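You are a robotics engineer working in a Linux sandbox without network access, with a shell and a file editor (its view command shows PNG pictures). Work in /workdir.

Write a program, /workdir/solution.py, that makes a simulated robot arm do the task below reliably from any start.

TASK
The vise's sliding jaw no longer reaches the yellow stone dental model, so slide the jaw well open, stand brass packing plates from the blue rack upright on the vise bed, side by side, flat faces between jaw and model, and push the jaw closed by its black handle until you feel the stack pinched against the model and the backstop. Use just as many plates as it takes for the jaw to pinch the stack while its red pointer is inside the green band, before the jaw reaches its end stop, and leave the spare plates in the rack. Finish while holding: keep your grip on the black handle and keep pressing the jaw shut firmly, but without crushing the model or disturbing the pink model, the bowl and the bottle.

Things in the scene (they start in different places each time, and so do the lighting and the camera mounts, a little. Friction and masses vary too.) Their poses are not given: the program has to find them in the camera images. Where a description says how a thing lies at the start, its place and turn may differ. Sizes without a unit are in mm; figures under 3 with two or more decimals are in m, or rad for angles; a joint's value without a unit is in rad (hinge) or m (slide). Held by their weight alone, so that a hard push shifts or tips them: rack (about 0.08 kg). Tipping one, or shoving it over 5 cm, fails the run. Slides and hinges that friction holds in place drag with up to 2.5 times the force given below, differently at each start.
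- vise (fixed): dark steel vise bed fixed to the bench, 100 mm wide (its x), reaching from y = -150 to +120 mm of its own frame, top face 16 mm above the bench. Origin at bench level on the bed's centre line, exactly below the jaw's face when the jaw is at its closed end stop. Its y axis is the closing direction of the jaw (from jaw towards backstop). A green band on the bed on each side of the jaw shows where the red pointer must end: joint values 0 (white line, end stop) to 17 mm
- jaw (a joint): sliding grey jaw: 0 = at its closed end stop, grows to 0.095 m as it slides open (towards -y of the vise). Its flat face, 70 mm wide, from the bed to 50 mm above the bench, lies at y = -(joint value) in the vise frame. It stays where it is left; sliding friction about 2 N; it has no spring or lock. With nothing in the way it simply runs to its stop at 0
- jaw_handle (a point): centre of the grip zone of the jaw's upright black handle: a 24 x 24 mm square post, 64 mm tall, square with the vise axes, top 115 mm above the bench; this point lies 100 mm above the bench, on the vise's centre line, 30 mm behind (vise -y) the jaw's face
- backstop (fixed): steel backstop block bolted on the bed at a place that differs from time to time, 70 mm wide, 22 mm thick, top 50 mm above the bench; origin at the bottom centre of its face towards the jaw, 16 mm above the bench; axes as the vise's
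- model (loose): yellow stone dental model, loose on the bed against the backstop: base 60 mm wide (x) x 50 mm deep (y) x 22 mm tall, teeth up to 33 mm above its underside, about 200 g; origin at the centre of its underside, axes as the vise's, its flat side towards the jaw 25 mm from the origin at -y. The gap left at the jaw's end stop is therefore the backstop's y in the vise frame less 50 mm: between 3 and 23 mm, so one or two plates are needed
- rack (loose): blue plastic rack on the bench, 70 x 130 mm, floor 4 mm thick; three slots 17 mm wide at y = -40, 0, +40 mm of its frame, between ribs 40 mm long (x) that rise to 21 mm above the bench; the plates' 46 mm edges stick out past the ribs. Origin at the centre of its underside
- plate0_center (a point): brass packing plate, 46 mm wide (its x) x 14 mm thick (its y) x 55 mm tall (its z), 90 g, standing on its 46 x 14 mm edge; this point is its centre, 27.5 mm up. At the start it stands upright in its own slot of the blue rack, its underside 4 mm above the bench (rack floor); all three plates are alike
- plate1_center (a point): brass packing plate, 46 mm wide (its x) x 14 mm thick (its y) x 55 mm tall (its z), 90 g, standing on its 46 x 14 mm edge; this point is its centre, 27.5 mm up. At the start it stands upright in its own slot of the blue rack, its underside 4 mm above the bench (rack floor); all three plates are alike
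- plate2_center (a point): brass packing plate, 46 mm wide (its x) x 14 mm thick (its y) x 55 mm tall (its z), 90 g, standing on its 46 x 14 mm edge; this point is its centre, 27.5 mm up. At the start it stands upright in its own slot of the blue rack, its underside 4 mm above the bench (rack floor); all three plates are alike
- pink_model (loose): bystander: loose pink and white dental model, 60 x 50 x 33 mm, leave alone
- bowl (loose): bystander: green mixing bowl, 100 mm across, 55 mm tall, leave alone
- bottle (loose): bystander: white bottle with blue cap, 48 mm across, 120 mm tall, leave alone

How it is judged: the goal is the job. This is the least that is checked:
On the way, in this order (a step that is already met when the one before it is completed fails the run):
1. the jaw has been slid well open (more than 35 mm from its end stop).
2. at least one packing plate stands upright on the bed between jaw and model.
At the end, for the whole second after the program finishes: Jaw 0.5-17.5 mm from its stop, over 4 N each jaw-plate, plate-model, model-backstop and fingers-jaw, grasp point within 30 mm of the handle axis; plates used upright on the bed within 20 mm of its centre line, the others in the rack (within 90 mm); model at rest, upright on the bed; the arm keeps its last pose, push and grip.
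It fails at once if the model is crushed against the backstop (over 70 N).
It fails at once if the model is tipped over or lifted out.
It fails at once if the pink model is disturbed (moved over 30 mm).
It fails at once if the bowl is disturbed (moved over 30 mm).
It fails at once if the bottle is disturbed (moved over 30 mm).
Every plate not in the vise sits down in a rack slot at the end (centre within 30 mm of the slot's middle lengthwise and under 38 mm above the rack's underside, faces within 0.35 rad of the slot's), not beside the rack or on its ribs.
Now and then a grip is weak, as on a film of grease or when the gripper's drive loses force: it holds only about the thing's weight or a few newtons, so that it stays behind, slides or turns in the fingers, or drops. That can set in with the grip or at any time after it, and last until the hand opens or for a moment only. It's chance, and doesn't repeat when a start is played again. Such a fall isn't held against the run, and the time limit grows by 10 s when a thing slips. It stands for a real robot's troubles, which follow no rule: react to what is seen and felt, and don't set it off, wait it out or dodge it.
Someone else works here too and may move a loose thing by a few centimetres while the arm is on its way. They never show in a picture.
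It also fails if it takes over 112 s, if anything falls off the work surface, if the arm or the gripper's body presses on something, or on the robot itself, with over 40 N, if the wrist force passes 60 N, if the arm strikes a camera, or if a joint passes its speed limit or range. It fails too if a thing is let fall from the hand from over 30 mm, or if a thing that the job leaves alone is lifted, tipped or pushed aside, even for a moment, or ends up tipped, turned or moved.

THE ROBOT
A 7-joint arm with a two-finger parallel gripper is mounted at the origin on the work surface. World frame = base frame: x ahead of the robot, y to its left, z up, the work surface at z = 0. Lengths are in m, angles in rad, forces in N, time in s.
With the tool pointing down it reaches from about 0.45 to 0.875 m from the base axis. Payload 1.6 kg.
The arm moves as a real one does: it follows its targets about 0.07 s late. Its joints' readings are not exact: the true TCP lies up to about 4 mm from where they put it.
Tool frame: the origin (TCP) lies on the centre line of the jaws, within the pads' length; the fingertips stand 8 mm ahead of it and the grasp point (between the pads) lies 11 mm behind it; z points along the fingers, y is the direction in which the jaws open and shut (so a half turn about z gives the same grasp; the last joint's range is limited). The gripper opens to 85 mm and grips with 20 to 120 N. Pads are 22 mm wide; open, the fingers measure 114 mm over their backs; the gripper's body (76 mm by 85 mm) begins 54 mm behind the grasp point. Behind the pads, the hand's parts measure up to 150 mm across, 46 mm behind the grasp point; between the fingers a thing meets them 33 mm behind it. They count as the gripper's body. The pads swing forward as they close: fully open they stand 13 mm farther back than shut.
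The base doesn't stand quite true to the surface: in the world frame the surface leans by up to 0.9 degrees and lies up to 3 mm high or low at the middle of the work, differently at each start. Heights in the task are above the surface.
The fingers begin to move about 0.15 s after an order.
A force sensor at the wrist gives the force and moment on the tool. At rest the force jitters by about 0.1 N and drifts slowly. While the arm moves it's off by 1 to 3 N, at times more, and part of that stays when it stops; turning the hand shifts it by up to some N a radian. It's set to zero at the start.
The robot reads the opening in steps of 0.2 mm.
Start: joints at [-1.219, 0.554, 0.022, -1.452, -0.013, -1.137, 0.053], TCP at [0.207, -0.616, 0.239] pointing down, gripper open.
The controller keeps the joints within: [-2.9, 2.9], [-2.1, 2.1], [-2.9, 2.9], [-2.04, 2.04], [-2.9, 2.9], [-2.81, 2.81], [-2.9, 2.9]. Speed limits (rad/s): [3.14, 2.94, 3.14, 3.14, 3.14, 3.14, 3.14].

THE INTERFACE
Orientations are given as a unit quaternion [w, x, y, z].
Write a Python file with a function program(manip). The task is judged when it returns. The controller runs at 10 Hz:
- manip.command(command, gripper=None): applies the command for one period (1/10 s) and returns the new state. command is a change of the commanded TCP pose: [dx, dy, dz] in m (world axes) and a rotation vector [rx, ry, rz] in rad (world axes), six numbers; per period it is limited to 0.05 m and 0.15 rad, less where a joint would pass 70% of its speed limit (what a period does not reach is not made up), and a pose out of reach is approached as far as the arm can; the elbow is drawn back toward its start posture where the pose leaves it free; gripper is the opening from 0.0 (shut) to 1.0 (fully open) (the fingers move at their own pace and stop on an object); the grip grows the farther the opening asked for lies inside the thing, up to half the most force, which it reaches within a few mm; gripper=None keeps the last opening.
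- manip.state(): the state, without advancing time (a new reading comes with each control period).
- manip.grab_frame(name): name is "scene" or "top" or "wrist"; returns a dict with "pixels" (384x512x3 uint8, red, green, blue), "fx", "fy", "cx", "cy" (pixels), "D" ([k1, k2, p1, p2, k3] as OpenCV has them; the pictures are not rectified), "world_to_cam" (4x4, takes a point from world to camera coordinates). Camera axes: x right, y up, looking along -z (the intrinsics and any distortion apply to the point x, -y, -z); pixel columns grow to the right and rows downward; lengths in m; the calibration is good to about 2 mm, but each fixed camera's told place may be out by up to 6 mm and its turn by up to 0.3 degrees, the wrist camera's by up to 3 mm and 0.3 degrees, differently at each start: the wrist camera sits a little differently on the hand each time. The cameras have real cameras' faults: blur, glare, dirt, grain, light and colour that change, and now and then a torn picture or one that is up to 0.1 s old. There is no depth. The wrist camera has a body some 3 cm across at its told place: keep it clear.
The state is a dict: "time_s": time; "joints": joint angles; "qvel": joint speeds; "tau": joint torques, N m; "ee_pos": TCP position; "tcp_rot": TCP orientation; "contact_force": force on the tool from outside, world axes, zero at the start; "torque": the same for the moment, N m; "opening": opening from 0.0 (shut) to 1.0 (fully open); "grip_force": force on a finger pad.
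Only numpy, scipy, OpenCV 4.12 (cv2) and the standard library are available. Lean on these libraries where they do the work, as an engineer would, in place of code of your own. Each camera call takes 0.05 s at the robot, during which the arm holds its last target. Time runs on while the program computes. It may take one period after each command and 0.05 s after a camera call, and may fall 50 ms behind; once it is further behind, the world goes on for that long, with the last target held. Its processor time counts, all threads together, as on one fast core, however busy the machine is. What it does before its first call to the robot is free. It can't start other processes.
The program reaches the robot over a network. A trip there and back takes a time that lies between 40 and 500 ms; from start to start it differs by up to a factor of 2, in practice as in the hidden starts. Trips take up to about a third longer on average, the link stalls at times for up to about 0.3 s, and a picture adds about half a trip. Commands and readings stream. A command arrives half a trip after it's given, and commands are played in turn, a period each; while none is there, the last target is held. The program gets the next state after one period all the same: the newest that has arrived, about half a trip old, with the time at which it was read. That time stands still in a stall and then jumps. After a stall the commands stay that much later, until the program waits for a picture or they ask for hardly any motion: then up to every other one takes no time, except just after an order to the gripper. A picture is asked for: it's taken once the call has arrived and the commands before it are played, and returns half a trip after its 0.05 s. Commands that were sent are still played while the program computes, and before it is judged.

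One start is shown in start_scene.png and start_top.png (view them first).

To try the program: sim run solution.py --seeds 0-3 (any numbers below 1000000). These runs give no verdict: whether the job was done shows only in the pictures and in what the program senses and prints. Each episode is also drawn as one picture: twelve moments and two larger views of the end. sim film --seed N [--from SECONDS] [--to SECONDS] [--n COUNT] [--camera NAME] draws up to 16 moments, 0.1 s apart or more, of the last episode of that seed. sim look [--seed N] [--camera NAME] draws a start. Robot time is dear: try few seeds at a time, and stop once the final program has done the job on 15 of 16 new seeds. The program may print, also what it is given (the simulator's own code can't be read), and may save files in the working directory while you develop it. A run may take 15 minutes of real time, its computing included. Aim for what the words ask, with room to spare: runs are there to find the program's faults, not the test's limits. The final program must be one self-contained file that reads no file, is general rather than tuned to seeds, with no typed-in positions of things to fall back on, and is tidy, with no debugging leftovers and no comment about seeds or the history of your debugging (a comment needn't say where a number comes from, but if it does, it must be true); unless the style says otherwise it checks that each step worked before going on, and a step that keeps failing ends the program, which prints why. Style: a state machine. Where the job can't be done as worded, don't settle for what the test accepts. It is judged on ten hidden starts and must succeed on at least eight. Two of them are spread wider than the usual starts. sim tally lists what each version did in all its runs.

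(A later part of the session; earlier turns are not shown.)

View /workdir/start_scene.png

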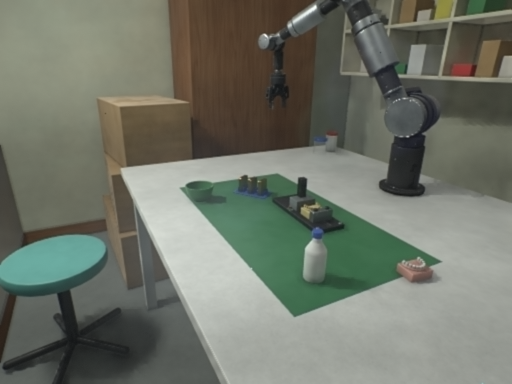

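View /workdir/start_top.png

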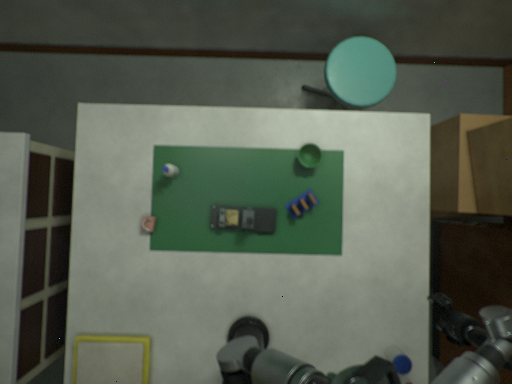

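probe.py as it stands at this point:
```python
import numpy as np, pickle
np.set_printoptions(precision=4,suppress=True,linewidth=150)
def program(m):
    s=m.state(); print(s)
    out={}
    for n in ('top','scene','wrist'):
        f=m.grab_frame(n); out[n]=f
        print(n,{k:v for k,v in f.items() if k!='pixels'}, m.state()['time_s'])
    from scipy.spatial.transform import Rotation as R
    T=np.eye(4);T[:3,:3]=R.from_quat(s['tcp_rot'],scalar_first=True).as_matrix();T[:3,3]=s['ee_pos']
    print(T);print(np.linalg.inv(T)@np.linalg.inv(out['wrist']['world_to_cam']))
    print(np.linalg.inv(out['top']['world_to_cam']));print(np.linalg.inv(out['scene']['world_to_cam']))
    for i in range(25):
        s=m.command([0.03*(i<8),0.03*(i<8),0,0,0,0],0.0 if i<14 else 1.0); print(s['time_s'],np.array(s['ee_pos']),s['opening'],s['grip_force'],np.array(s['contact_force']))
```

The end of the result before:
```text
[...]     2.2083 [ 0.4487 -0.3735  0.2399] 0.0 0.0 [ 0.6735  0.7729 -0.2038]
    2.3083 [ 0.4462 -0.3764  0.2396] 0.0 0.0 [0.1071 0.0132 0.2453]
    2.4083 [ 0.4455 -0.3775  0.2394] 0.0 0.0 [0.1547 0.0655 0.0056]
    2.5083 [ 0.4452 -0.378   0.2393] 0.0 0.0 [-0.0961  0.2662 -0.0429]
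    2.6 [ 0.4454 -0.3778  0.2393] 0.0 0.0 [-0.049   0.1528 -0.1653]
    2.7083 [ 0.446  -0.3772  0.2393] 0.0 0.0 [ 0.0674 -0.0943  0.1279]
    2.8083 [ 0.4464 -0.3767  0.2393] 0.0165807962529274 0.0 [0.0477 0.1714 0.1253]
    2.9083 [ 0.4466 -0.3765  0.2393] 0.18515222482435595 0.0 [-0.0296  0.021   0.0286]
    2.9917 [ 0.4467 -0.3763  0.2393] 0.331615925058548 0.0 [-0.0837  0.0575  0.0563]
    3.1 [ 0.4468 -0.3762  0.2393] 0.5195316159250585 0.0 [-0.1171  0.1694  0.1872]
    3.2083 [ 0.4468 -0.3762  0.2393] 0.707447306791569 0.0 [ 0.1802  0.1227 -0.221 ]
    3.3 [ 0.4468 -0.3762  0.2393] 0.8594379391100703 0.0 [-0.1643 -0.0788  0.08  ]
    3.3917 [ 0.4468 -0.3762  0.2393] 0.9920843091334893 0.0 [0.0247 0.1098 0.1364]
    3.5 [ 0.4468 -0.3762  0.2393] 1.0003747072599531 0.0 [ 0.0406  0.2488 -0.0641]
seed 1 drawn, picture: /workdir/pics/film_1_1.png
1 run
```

```bash
cd /workdir; cat > lib0.py <<'E'
import numpy as np, cv2, pickle
from scipy.spatial.transform import Rotation as R
np.set_printoptions(precision=4,suppress=True,linewidth=170)
def down(yaw): return R.from_euler('z',yaw)*R.from_euler('x',np.pi)
class Arm:
    def __init__(s,m):
        s.m=m; s.s=m.state(); s.p=np.array(s.s['ee_pos']); s.r=R.from_quat(s.s['tcp_rot'],scalar_first=True)
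    def step(s,p=None,r=None,g=None):
        p=s.p if p is None else np.array(p,float); r=s.r if r is None else r
        s.s=s.m.command(np.r_[p-s.p,(r*s.r.inv()).as_rotvec()],g); s.p=p; s.r=r; return s.s
    def move(s,p,r=None,g=None,v=0.25,w=0.8):
        p=np.array(p,float); r=s.r if r is None else r
        p0,r0=s.p,s.r; rv=(r*r0.inv()).as_rotvec()
        n=int(np.ceil(10*max(np.linalg.norm(p-p0)/v*1.5,np.linalg.norm(rv)/w*1.5,0.4)))
        for i in range(1,n+1):
            t=i/n; t=t*t*(3-2*t); s.step(p0+(p-p0)*t,R.from_rotvec(rv*t)*r0,g)
    def wait(s,n,g=None):
        for i in range(n): s.step(g=g)
def ray(f,uv):
    K=np.array([[f['fx'],0,f['cx']],[0,f['fy'],f['cy']],[0,0,1]])
    n=cv2.undistortPoints(np.array(uv,float).reshape(-1,1,2),K,np.array(f['D'],float)).reshape(-1,2)
    T=np.linalg.inv(f['world_to_cam'])
    return T[:3,3],np.c_[n[:,0],-n[:,1],-np.ones(len(n))]@T[:3,:3].T
def back(f,uv,z):
    o,d=ray(f,uv); return o+d*((z-o[2])/d[:,2])[:,None]
def coarse(f):
    im=cv2.GaussianBlur(f['pixels'],(3,3),0); h=cv2.cvtColor(im,cv2.COLOR_RGB2HSV).astype(int)
    v,u=np.mgrid[:384,:512]; P=back(f,np.c_[u.ravel(),v.ravel()],0.03).reshape(384,512,3)
    roi=(P[...,0]>0.4)&(P[...,0]<0.9)&(abs(P[...,1])<0.45)
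    out=[]
    for mk,k in (((h[...,0]>15)&(h[...,0]<35)&(h[...,1]>70)&(h[...,2]>80),1),((h[...,0]>105)&(h[...,0]<130)&(h[...,1]>110),7)):
        mk=cv2.morphologyEx((mk&roi).astype('u1'),cv2.MORPH_CLOSE,np.ones((k,k)))
        n,l,st,c=cv2.connectedComponentsWithStats(mk); i=1+np.argmax(st[1:,4]); out.append(P[l==i].mean(0))
    return out
E
cat lib0.py > probe.py; cat >> probe.py <<'E'
import time
def program(m):
    a=Arm(m); out={}
    out['top']=m.grab_frame('top'); mo,ra=coarse(out['top']); print(mo,ra)
    def snap(n):
        a.wait(3); out[n]=m.grab_frame('wrist'); out[n]['s']=m.state(); print(n,m.state()['time_s'],m.state()['ee_pos']-a.p,m.state()['joints'],m.state()['contact_force'])
    a.move([ra[0],ra[1],0.2],down(-np.pi/2)); snap('r1')
    a.move([ra[0],ra[1],0.11],down(-np.pi/2)); snap('r2')
    a.move([mo[0]-0.02,mo[1]-0.06,0.2],down(0)); snap('v1')
    a.move([mo[0]-0.02,mo[1]-0.06,0.15],down(0)); snap('v2')
    a.move([mo[0],mo[1]-0.06,0.15],down(np.pi/2)); snap('v3')
    pickle.dump(out,open('data/p%d.pkl'%int(mo[0]*1e5),'wb'))
E
sim run probe.py --seeds 1-3; cat > show.py <<'E'
import pickle,glob,cv2,numpy as np,sys
rows=[]
for fn in sorted(glob.glob('data/p*.pkl')):
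    d=pickle.load(open(fn,'rb')); rows.append(np.hstack([d[k]['pixels'][...,::-1] for k in ('r1','r2','v2','v3')]))
cv2.imwrite('m.png',np.vstack(rows))
E
python3 show.py
```

View /workdir/m.png

```text
seed 1: ran (15.62 s)
  peaks (forces smoothed over 0.04 s; joint_speed as a share of its limit): {'wrist_N': 1.18, 'joint_speed': 0.22}
  printed:
    [0.608  0.1342 0.03  ] [ 0.5954 -0.1683  0.03  ]
    r1 4.525 [ 0.0001 -0.0007  0.0006] [-0.2418  0.5368  0.0159 -1.5866 -0.0117 -1.0178  1.3488] [-0.0282 -0.014  -0.0272]
    r2 5.8 [ 0.     -0.0004  0.0006] [-0.2344  0.6442  0.0051 -1.6584 -0.0055 -0.8389  1.3443] [-0.3252 -0.0826  0.0802]
    v1 9.4667 [ 0.0001 -0.0006  0.0005] [ 0.0204  0.4648  0.2106 -1.7054 -0.1137 -0.9824  0.2727] [ 0.4568  1.3893 -0.0317]
    v2 10.525 [-0.0001 -0.0006  0.0003] [ 0.0669  0.5312  0.1474 -1.7393 -0.0976 -0.8776  0.2569] [0.3201 1.1921 0.1004]
    v3 14.2 [ 0.0001 -0.0005  0.0004] [-0.0029  0.5515  0.2415 -1.7043 -0.1594 -0.9051 -1.2678] [-0.7915  1.9017  0.0478]
seed 2: ran (15.34 s)
  peaks (forces smoothed over 0.04 s; joint_speed as a share of its limit): {'wrist_N': 1.16, 'joint_speed': 0.22}
  printed:
    [0.523  0.2313 0.03  ] [ 0.5125 -0.2261  0.03  ]
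    r1 4.0 [ 0.     -0.0007  0.0005] [-0.3561  0.4466 -0.0143 -1.7425  0.0057 -0.9521  1.1987] [-0.0302 -0.0161  0.1915]
    r2 5.3417 [-0.0001 -0.0004  0.0006] [-0.3491  0.5663 -0.024  -1.8156  0.0172 -0.7596  1.1892] [-0.1679 -0.2465  0.0944]
    v1 9.0583 [ 0.0001 -0.0007  0.0003] [ 0.2327  0.3677  0.19   -1.8629 -0.0866 -0.9182  0.4633] [-0.0182  0.3187  0.1253]
    v2 10.1583 [ 0.0002 -0.0007  0.001 ] [ 0.2857  0.4411  0.1236 -1.8982 -0.0745 -0.8048  0.4495] [ 0.0013  0.3529 -0.0543]
    v3 13.9417 [ 0.0001 -0.0005  0.0003] [ 0.2135  0.4607  0.2033 -1.866  -0.1215 -0.8265 -1.092 ] [-0.4515  0.3195 -0.0985]
seed 3: ran (14.62 s)
  peaks (forces smoothed over 0.04 s; joint_speed as a share of its limit): {'wrist_N': 1.16, 'joint_speed': 0.22}
  printed:
    [0.4516 0.2085 0.03  ] [ 0.4434 -0.1423  0.03  ]
    r1 3.9417 [ 0.0001 -0.0008  0.0004] [-0.2241  0.2975 -0.0339 -1.9768  0.0111 -0.8671  1.3077] [-0.2624  0.053  -0.1356]
    r2 5.1167 [ 0.0006 -0.0004  0.0014] [-0.1328  0.4647 -0.1516 -2.0292  0.11   -0.6529  1.2146] [ 0.0965 -0.2271 -0.19  ]
    v1 8.7083 [ 0.0002 -0.0004  0.0006] [ 0.4731  0.294  -0.0986 -1.9865  0.0363 -0.8615  0.3541] [-0.3509 -0.0692 -0.3845]
    v2 9.6583 [ 0.0005 -0.0004  0.0012] [ 0.5169  0.3829 -0.1567 -2.0228  0.0856 -0.7394  0.3083] [-0.3872 -0.1295 -0.148 ]
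    v3 13.25 [ 0.0001 -0.0006  0.0004] [ 0.3596  0.3769  0.0183 -2.0147 -0.009  -0.7496 -1.1874] [-0.5145 -0.4729 -0.2462]
seed 1 drawn, picture: /workdir/pics/film_4_1.png
seed 2 drawn, picture: /workdir/pics/film_4_2.png
seed 3 drawn, picture: /workdir/pics/film_4_3.png
3 run
```

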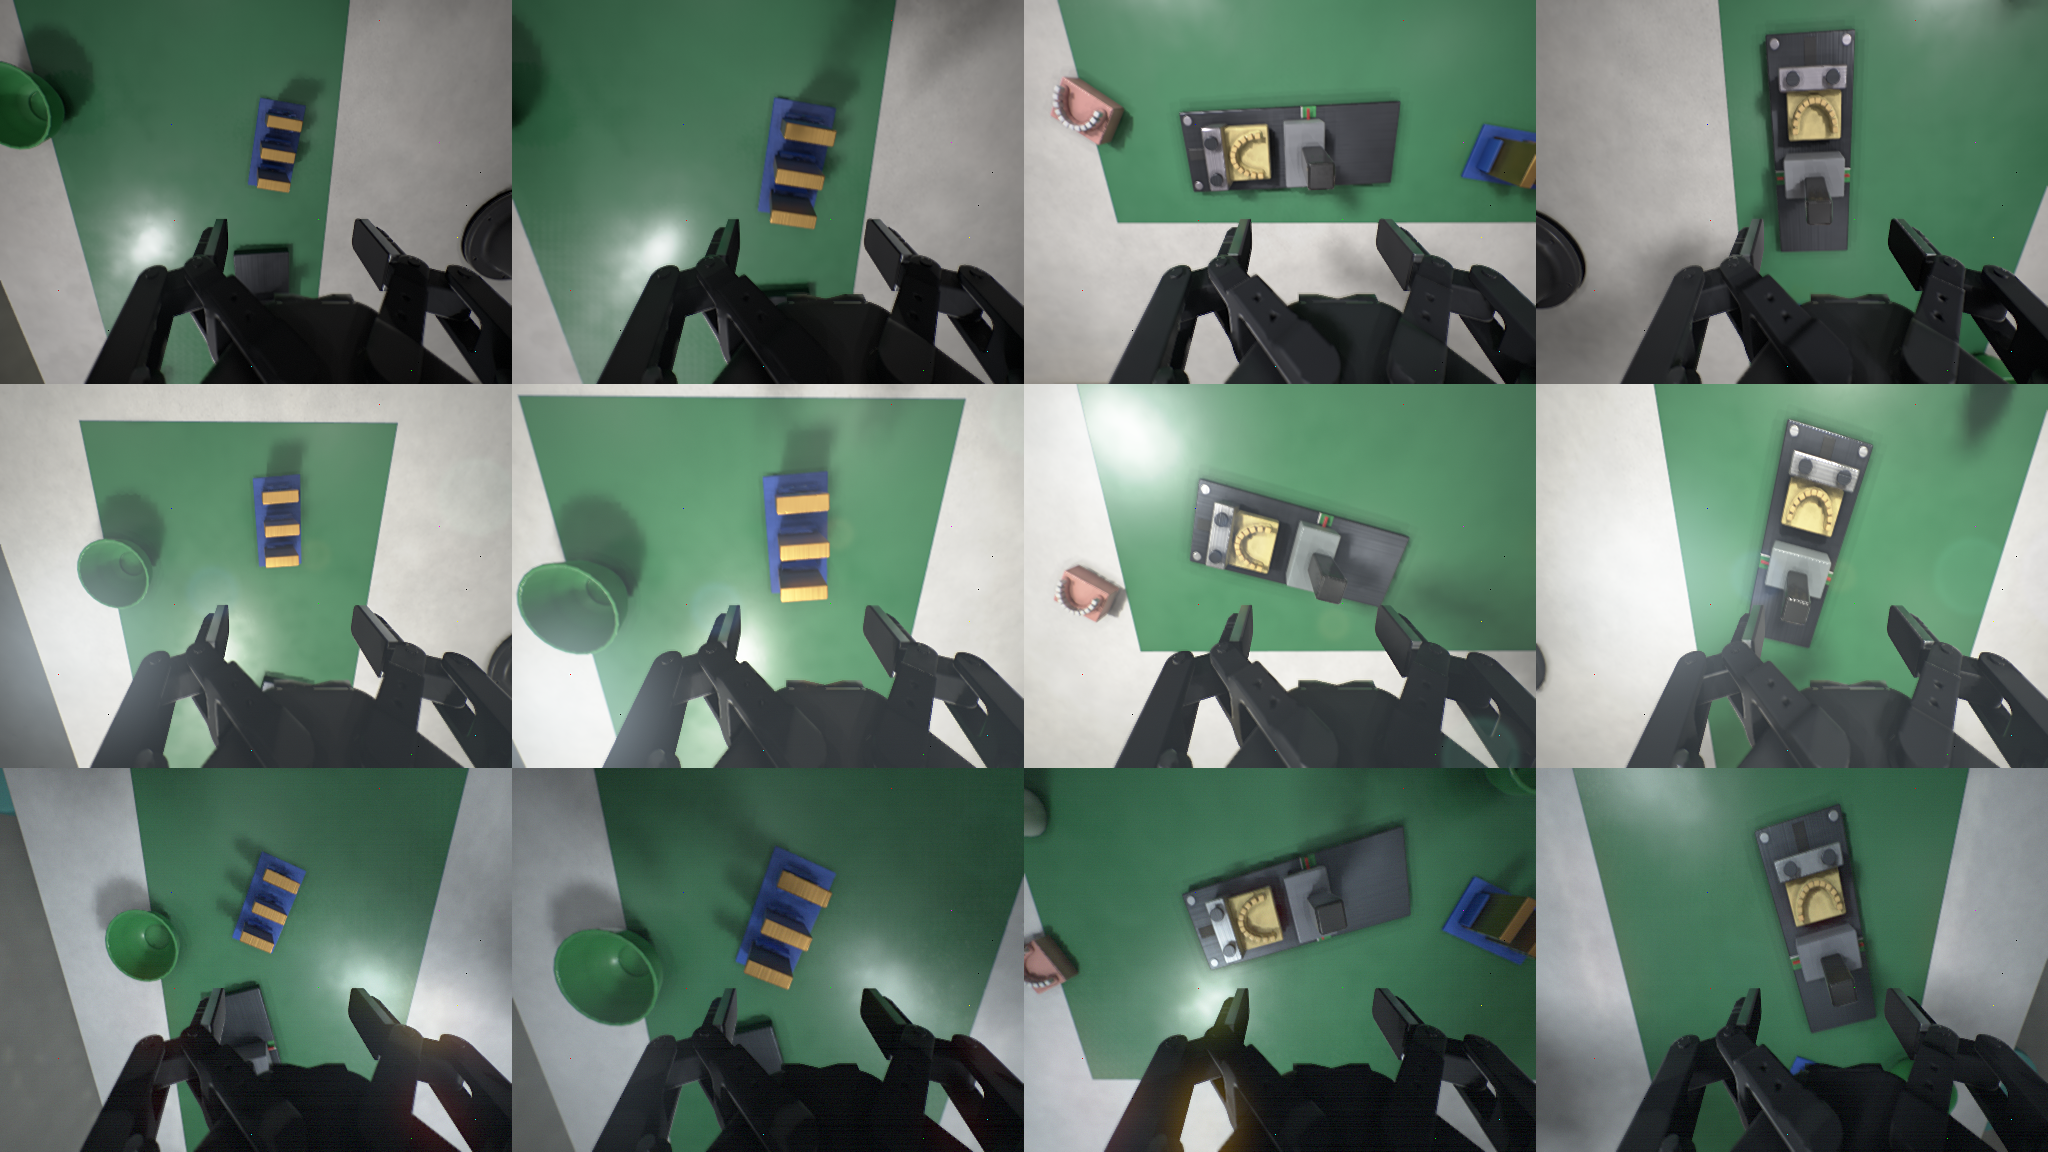

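```bash
cd /workdir; cat > geo.py <<'E'
from lib0 import *
def proj(f,P):
    P=np.asarray(P,float).reshape(-1,3); W=np.array(f['world_to_cam']); c=(P@W[:3,:3].T+W[:3,3])*[1,-1,-1]
    K=np.array([[f['fx'],0,f['cx']],[0,f['fy'],f['cy']],[0,0,1]])
    return cv2.projectPoints(c,np.zeros(3),np.zeros(3),K,np.array(f['D'],float))[0].reshape(-1,2)
E
python3 -c "
import pickle,glob,cv2,numpy as np
r=[]
for fn in sorted(glob.glob('data/p*.pkl')):
    d=pickle.load(open(fn,'rb')); a=d['v2']['pixels'][40:240,140:400,::-1]; b=d['v3']['pixels'][20:280,180:380,::-1]
    r.append(np.hstack([cv2.resize(x,None,fx=3.3,fy=3.3,interpolation=cv2.INTER_CUBIC) for x in (a,np.ascontiguousarray(np.rot90(b)))]))
cv2.imwrite('m.png',np.vstack(r))"
```

View /workdir/m.png

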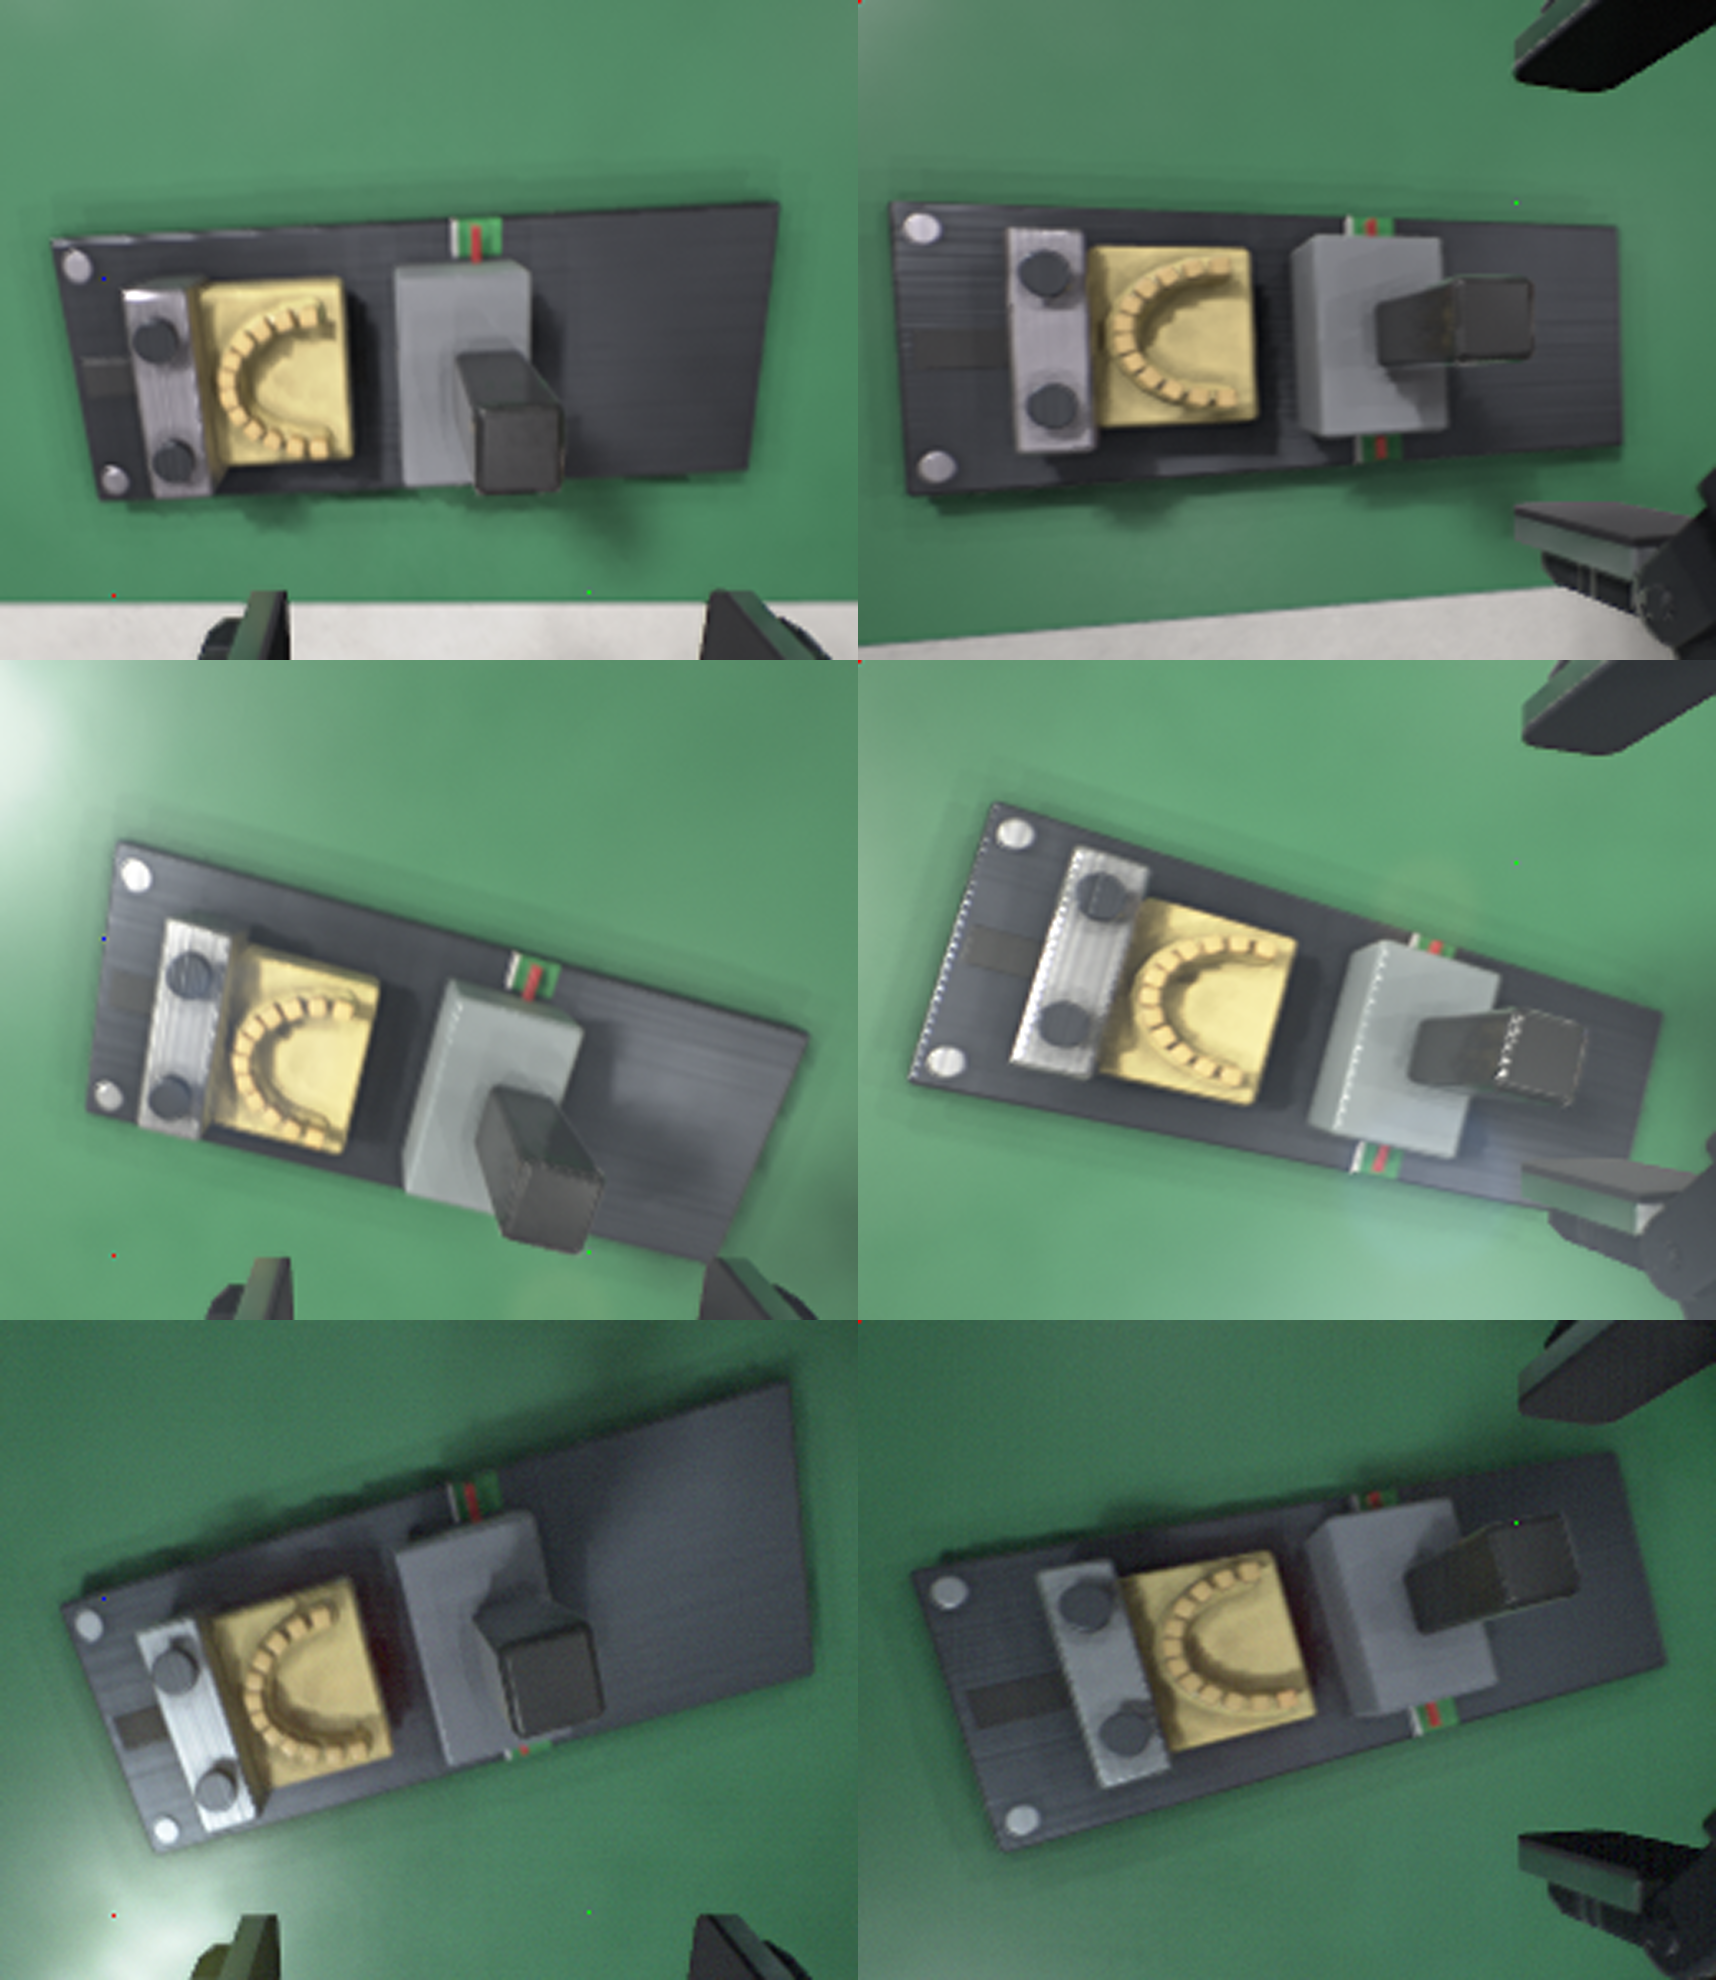

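```bash
cd /workdir; cat > vis.py <<'E'
import numpy as np, cv2
from scipy.optimize import least_squares
from scipy.ndimage import map_coordinates
from scipy.spatial.transform import Rotation as R
def rz(a):
    c,s=np.cos(a),np.sin(a); return np.array([[c,-s,0],[s,c,0],[0,0,1.]])
class Pic:
    def __init__(s,f):
        s.rgb=cv2.medianBlur(np.ascontiguousarray(f['pixels']),3).astype('f4'); s.raw=f['pixels']
        s.W=np.array(f['world_to_cam']); s.eye=np.linalg.inv(s.W)[:3,3]; s.f=np.array([f['fx'],f['fy']]); s.c=np.array([f['cx'],f['cy']]); s.D=np.array(f['D'])
    def project(s,P):
        c=P@s.W[:3,:3].T+s.W[:3,3]; n=np.stack([c[...,0],-c[...,1]],-1)/-c[...,2:]
        r2=(n*n).sum(-1,keepdims=True); return n*(1+r2*(s.D[0]+r2*(s.D[1]+r2*s.D[4])))*s.f+s.c
    def plan(s,c,yaw,half,res):
        xs=np.arange(-half[0],half[0]+res/2,res); ys=np.arange(-half[1],half[1]+res/2,res)
        X,Y=np.meshgrid(xs,ys); P=np.stack([X,Y,0*X],-1)@rz(yaw).T+c
        uv=s.project(P).astype('f4'); return cv2.remap(s.rgb,uv,None,cv2.INTER_LINEAR),P
E
cat > t1.py <<'E'
from vis import *
import pickle,glob
rows=[]
for fn in sorted(glob.glob('data/p*.pkl')):
    d=pickle.load(open(fn,'rb'))
    from lib0 import coarse
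    mo,_=coarse(d['top']); row=[]
    for k in ('v2','v3'):
        p=Pic(d[k]); im,P=p.plan(np.r_[mo[:2],0.016],0,(0.25,0.25),0.001)
        hsv=cv2.cvtColor(im.astype('u1'),cv2.COLOR_RGB2HSV)
        g=np.log(im[...,1]+10)*2-np.log(im[...,0]+10)-np.log(im[...,2]+10)
        g=np.clip(g,0,.3)
        best=(-1e9,)
        for a in np.arange(-.5,.5,.004):
            X,Y=np.meshgrid(np.arange(-70,71),np.arange(-150,151))
            M=cv2.getRotationMatrix2D((250,250),np.degrees(a),1); gr=cv2.warpAffine(g,M,(500,500))[180:320,30:380].T if 0 else cv2.warpAffine(g,M,(500,500))[30:380,170:330]
            K=np.zeros((282,112),'f4')+1; K[6:-6,6:-6]=-1; K[12:-12,12:-12]=0
            r=cv2.matchTemplate(gr,K,cv2.TM_CCORR); _,v,_,l=cv2.minMaxLoc(r)
            if v>best[0]: best=(v,a,l)
        _,a,l=best; c=np.r_[mo[:2],0]+rz(a)@np.array([l[0]+170+55.5-250,l[1]+30+140.5-250+15,0])*1e-3
        print(k,c,a)
        for z in (0.016,0.05):
            im,_=p.plan(c+[0,0,z]+rz(a)@[0,-.0,0],a,(0.06,0.13),0.0004); im=np.ascontiguousarray(im.astype('u1')[::-1,:,::-1])
            for y in range(-120,121,10): cv2.line(im,(0,325-int(y*2.5)),(25 if y%50==0 else 12,325-int(y*2.5)),(0,0,255))
            row.append(im)
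    rows.append(np.hstack(row))
cv2.imwrite('m.png',np.vstack(rows[:2]))
E
python3 t1.py
```

View /workdir/m.png

```text
v2 [0.4525 0.1781 0.    ] 0.04400000000000048
v3 [0.451 0.172 0.   ] 0.05200000000000049
v2 [0.5095 0.1889 0.    ] -0.2519999999999998
v3 [0.5105 0.1855 0.    ] -0.2559999999999998
v2 [0.6209 0.0936 0.    ] 0.2720000000000007
v3 [0.6184 0.0867 0.    ] 0.2680000000000007
```

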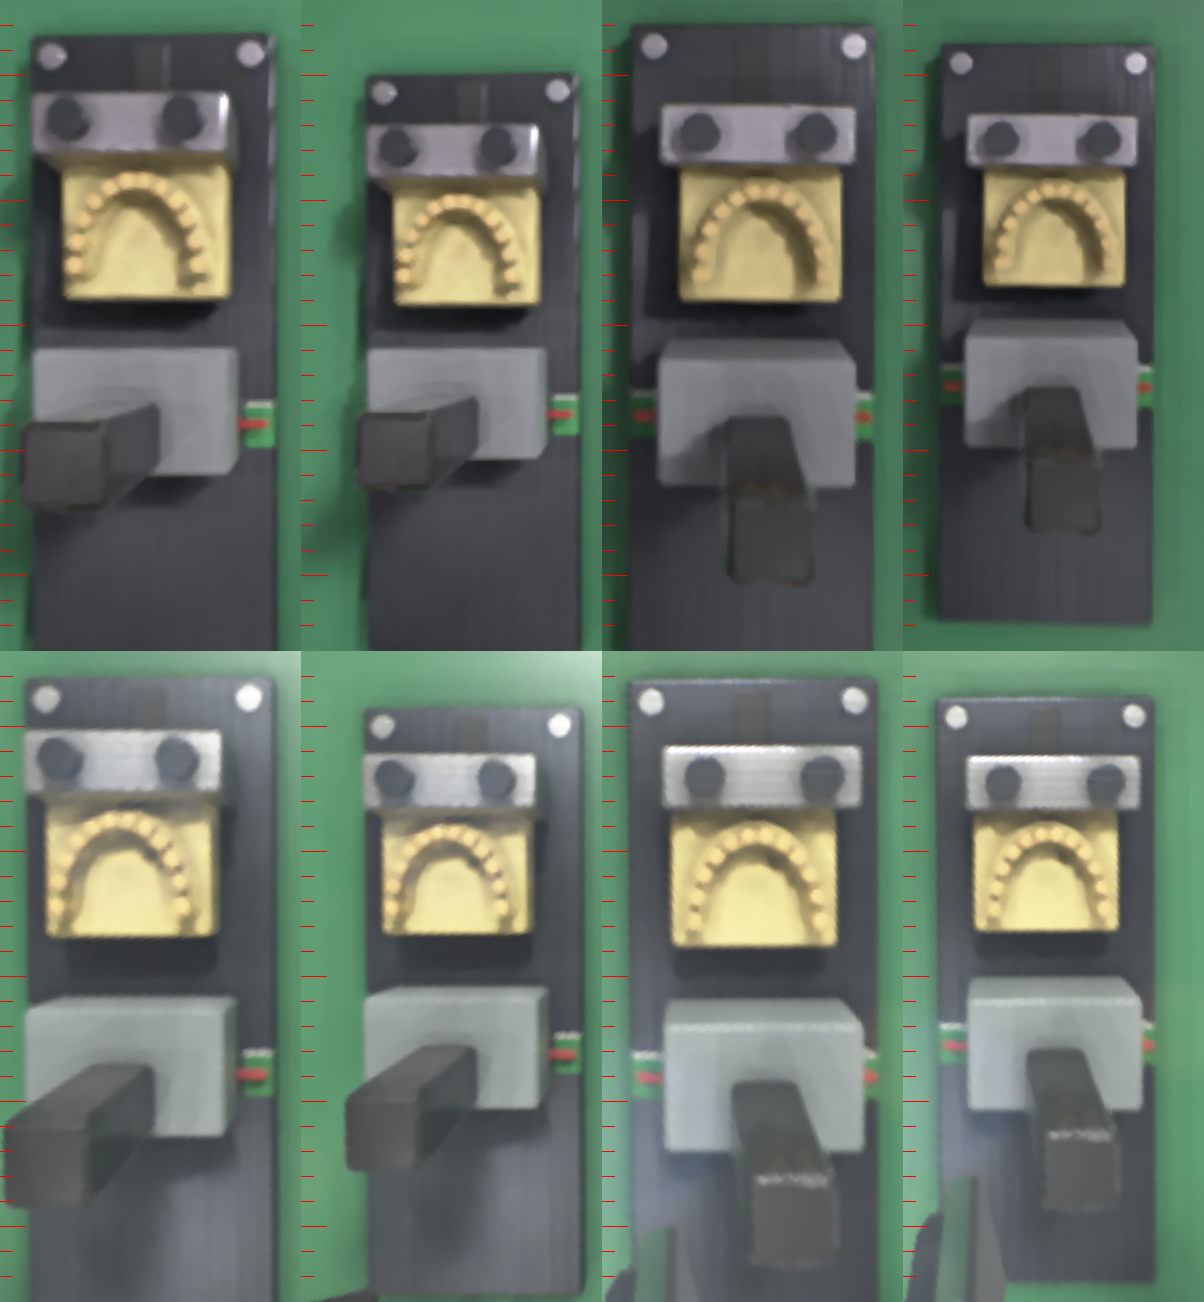

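```bash
cd /workdir; cat >> vis.py <<'E'

CORN=np.array([[1,1],[-1,1],[-1,-1],[1,-1.]])
def box(origin,yaw,size):
    return (np.asarray(origin,float),rz(yaw),np.asarray(size,float))
def edge_points(boxes,spec):
    P=[];T=[]
    for b,(o,r,sz) in enumerate(boxes):
        u,t=spec[b]; P.append(o+(u*sz)@r.T); T.append(t@r.T)
    return np.vstack(P),np.vstack(T)
def outline(pic,bx,mode,step=0.004):
    o,r,sz=bx; e=r.T@(pic.eye-o); U=[];T=[]
    for ax in (0,1):
        n=max(int(sz[1-ax]/step),3); along=np.linspace(-.5,.5,n+2)[1:-1]
        for sg in (-1,1):
            u=np.ones((n,3)); u[:,ax]=sg*.5; u[:,1-ax]=along
            if mode=='sil' and sg*e[ax]>sz[ax]/2: u[:,2]=0
            U.append(u); T.append(np.tile(np.eye(3)[1-ax],(n,1)))
    if mode=='none': return np.zeros((0,3)),np.zeros((0,3))
    return np.vstack(U),np.vstack(T)
def hidden(pic,P,boxes):
    h=np.zeros(len(P),bool)
    for o,r,sz in boxes:
        p=(P-o)@r-[0,0,sz[2]/2]; d=(pic.eye-P)@r+1e-12; hs=sz/2-3e-4
        a=(-hs-p)/d; b=(hs-p)/d
        h|=np.minimum(np.maximum(a,b).min(1),1)>np.maximum(np.minimum(a,b).max(1),0)
    return h
def fit(pic,shape,modes,p0,sig,reaches=(6,3,2),dbg=None):
    p0=np.array(p0,float); p=p0.copy(); sig=np.array(sig); img=np.sqrt(cv2.GaussianBlur(pic.raw.astype('f4'),(0,0),0.7))
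    for reach in reaches:
        B=shape(p); spec=[outline(pic,b,m) for b,m in zip(B,modes)]
        P,T=edge_points(B,spec); uv=pic.project(P); t=pic.project(P+T*1e-3)-uv; t/=np.linalg.norm(t,axis=1)[:,None]; n=t[:,::-1]*[1,-1]
        ok=~hidden(pic,P,B)&(uv[:,0]>3)&(uv[:,0]<508)&(uv[:,1]>3)&(uv[:,1]<215)
        s=np.arange(-reach-.5,reach+.6,.25)
        prof=np.mean([cv2.remap(img,(uv[:,None]+s[:,None]*n[:,None]+k*t[:,None]).astype('f4'),None,cv2.INTER_LINEAR) for k in (-1.5,0,1.5)],0)
        g=np.linalg.norm(prof[:,4:]-prof[:,:-4],axis=2); s=s[2:-2]
        i=np.argmax(g*np.exp(-.5*(s/reach)**2),1); w=g[np.arange(len(g)),i]
        gw=np.clip(g-.7*w[:,None],0,None)*(abs(s-s[i][:,None])<1.3); off=(gw@s)/(gw.sum(1)+1e-9)
        tgt=uv+off[:,None]*n; w=np.clip(w/.8,0,1)*ok*(w>.2)
        def res(x):
            return np.r_[w*((pic.project(edge_points(shape(p0+x*sig),spec)[0])-tgt)*n).sum(1),x*.7]
        sol=least_squares(res,(p-p0)/sig,loss='cauchy',f_scale=max(reach/4,.6),max_nfev=8); p=p0+sol.x*sig
    r=sol.fun[:len(w)]/(w+1e-9); q=((w>.3)&(abs(r)<1)).sum()/ok.sum()
    if dbg is not None:
        k=4; im=cv2.resize(pic.raw[...,::-1],None,fx=k,fy=k,interpolation=cv2.INTER_CUBIC)
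        for a,b,o in zip(pic.project(edge_points(shape(p),spec)[0]),tgt,w):
            if o>0: cv2.circle(im,tuple(((a+.5)*k-.5).round().astype(int)),1,(0,0,255),-1); cv2.circle(im,tuple(((b+.5)*k-.5).round().astype(int)),1,(255,255,0),-1)
        c=(uv.mean(0)*k).astype(int); dbg.append(cv2.getRectSubPix(im,(1000,900),(float(c[0]),float(c[1]))))
    return p,q
E
cat > t2.py <<'E'
from vis import *
import pickle,glob,time
np.set_printoptions(precision=4,suppress=True,linewidth=170)
def vise(p):
    o=p[:3];a=p[3];r=rz(a);q,g,mx,my,ma,jd,bw=p[4:]
    return [box(o+r@[0,-.015,0],a,(bw,.27,.016)),box(o+r@[0,-q-jd/2,.016],a,(.07,jd,.034)),box(o+r@[0,-q-.03,.05],a,(.024,.024,.065)),
      box(o+r@[0,g+.061,.016],a,(.07,.022,.034)),box(o+r@[mx,g+my+.025,.016],a+ma,(.06,.05,.022))]
init=[(.4525,.175,.047),(.51,.187,-.254),(.62,.09,.27)];dbg=[]
for fn,i in zip(sorted(glob.glob('data/p*.pkl')),init):
    d=pickle.load(open(fn,'rb'))
    for k in ('v1','v2','v3'):
        t=time.time();p,q=fit(Pic(d[k]),vise,['sil','sil','top','top','sil'],[i[0],i[1],0,i[2],.008,.013,0,0,0,.045,.1],[.005,.005,.005,.03,.005,.005,.003,.001,.03,.003,.002],(8,5,3,2,2),dbg)
        print(k,p,round(q,2),round(time.time()-t,3))
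cv2.imwrite('m.png',np.vstack([np.hstack(dbg[1:3]),np.hstack(dbg[4:6])]))
E
python3 t2.py
```

View /workdir/m.png

```text
v1 [ 0.4534  0.1762 -0.0029  0.0501  0.0073  0.012   0.0012  0.0004  0.0017  0.0448  0.0985] 0.88 0.115
v2 [ 0.4528  0.1765 -0.0041  0.0498  0.0076  0.012   0.0014  0.0003  0.0002  0.0453  0.0989] 0.85 0.1
v3 [ 0.4509  0.1729 -0.0014  0.0442  0.0066  0.0118  0.0012  0.0008  0.0025  0.044   0.0981] 0.87 0.113
v1 [ 0.5094  0.189  -0.0023 -0.2621  0.0087  0.0176 -0.0037 -0.0011  0.019   0.0449  0.0985] 0.85 0.097
v2 [ 0.5084  0.1893 -0.0021 -0.2628  0.0084  0.0177 -0.0049 -0.0013  0.0215  0.0452  0.0996] 0.81 0.091
v3 [ 0.5104  0.1843  0.0012 -0.2525  0.0076  0.0176 -0.0019  0.0001  0.001   0.0441  0.0997] 0.98 0.08
v1 [ 0.6204  0.0925 -0.003   0.2647  0.006   0.0127  0.0001  0.      0.0041  0.0454  0.0991] 0.87 0.076
v2 [ 0.6203  0.0924 -0.0021  0.2653  0.0059  0.0132 -0.      0.0002  0.0012  0.0455  0.0989] 0.81 0.087
v3 [ 0.6199  0.0863 -0.0003  0.2604 -0.0064  0.0123 -0.0012 -0.0004  0.0029  0.0567  0.1034] 0.81 0.09
```

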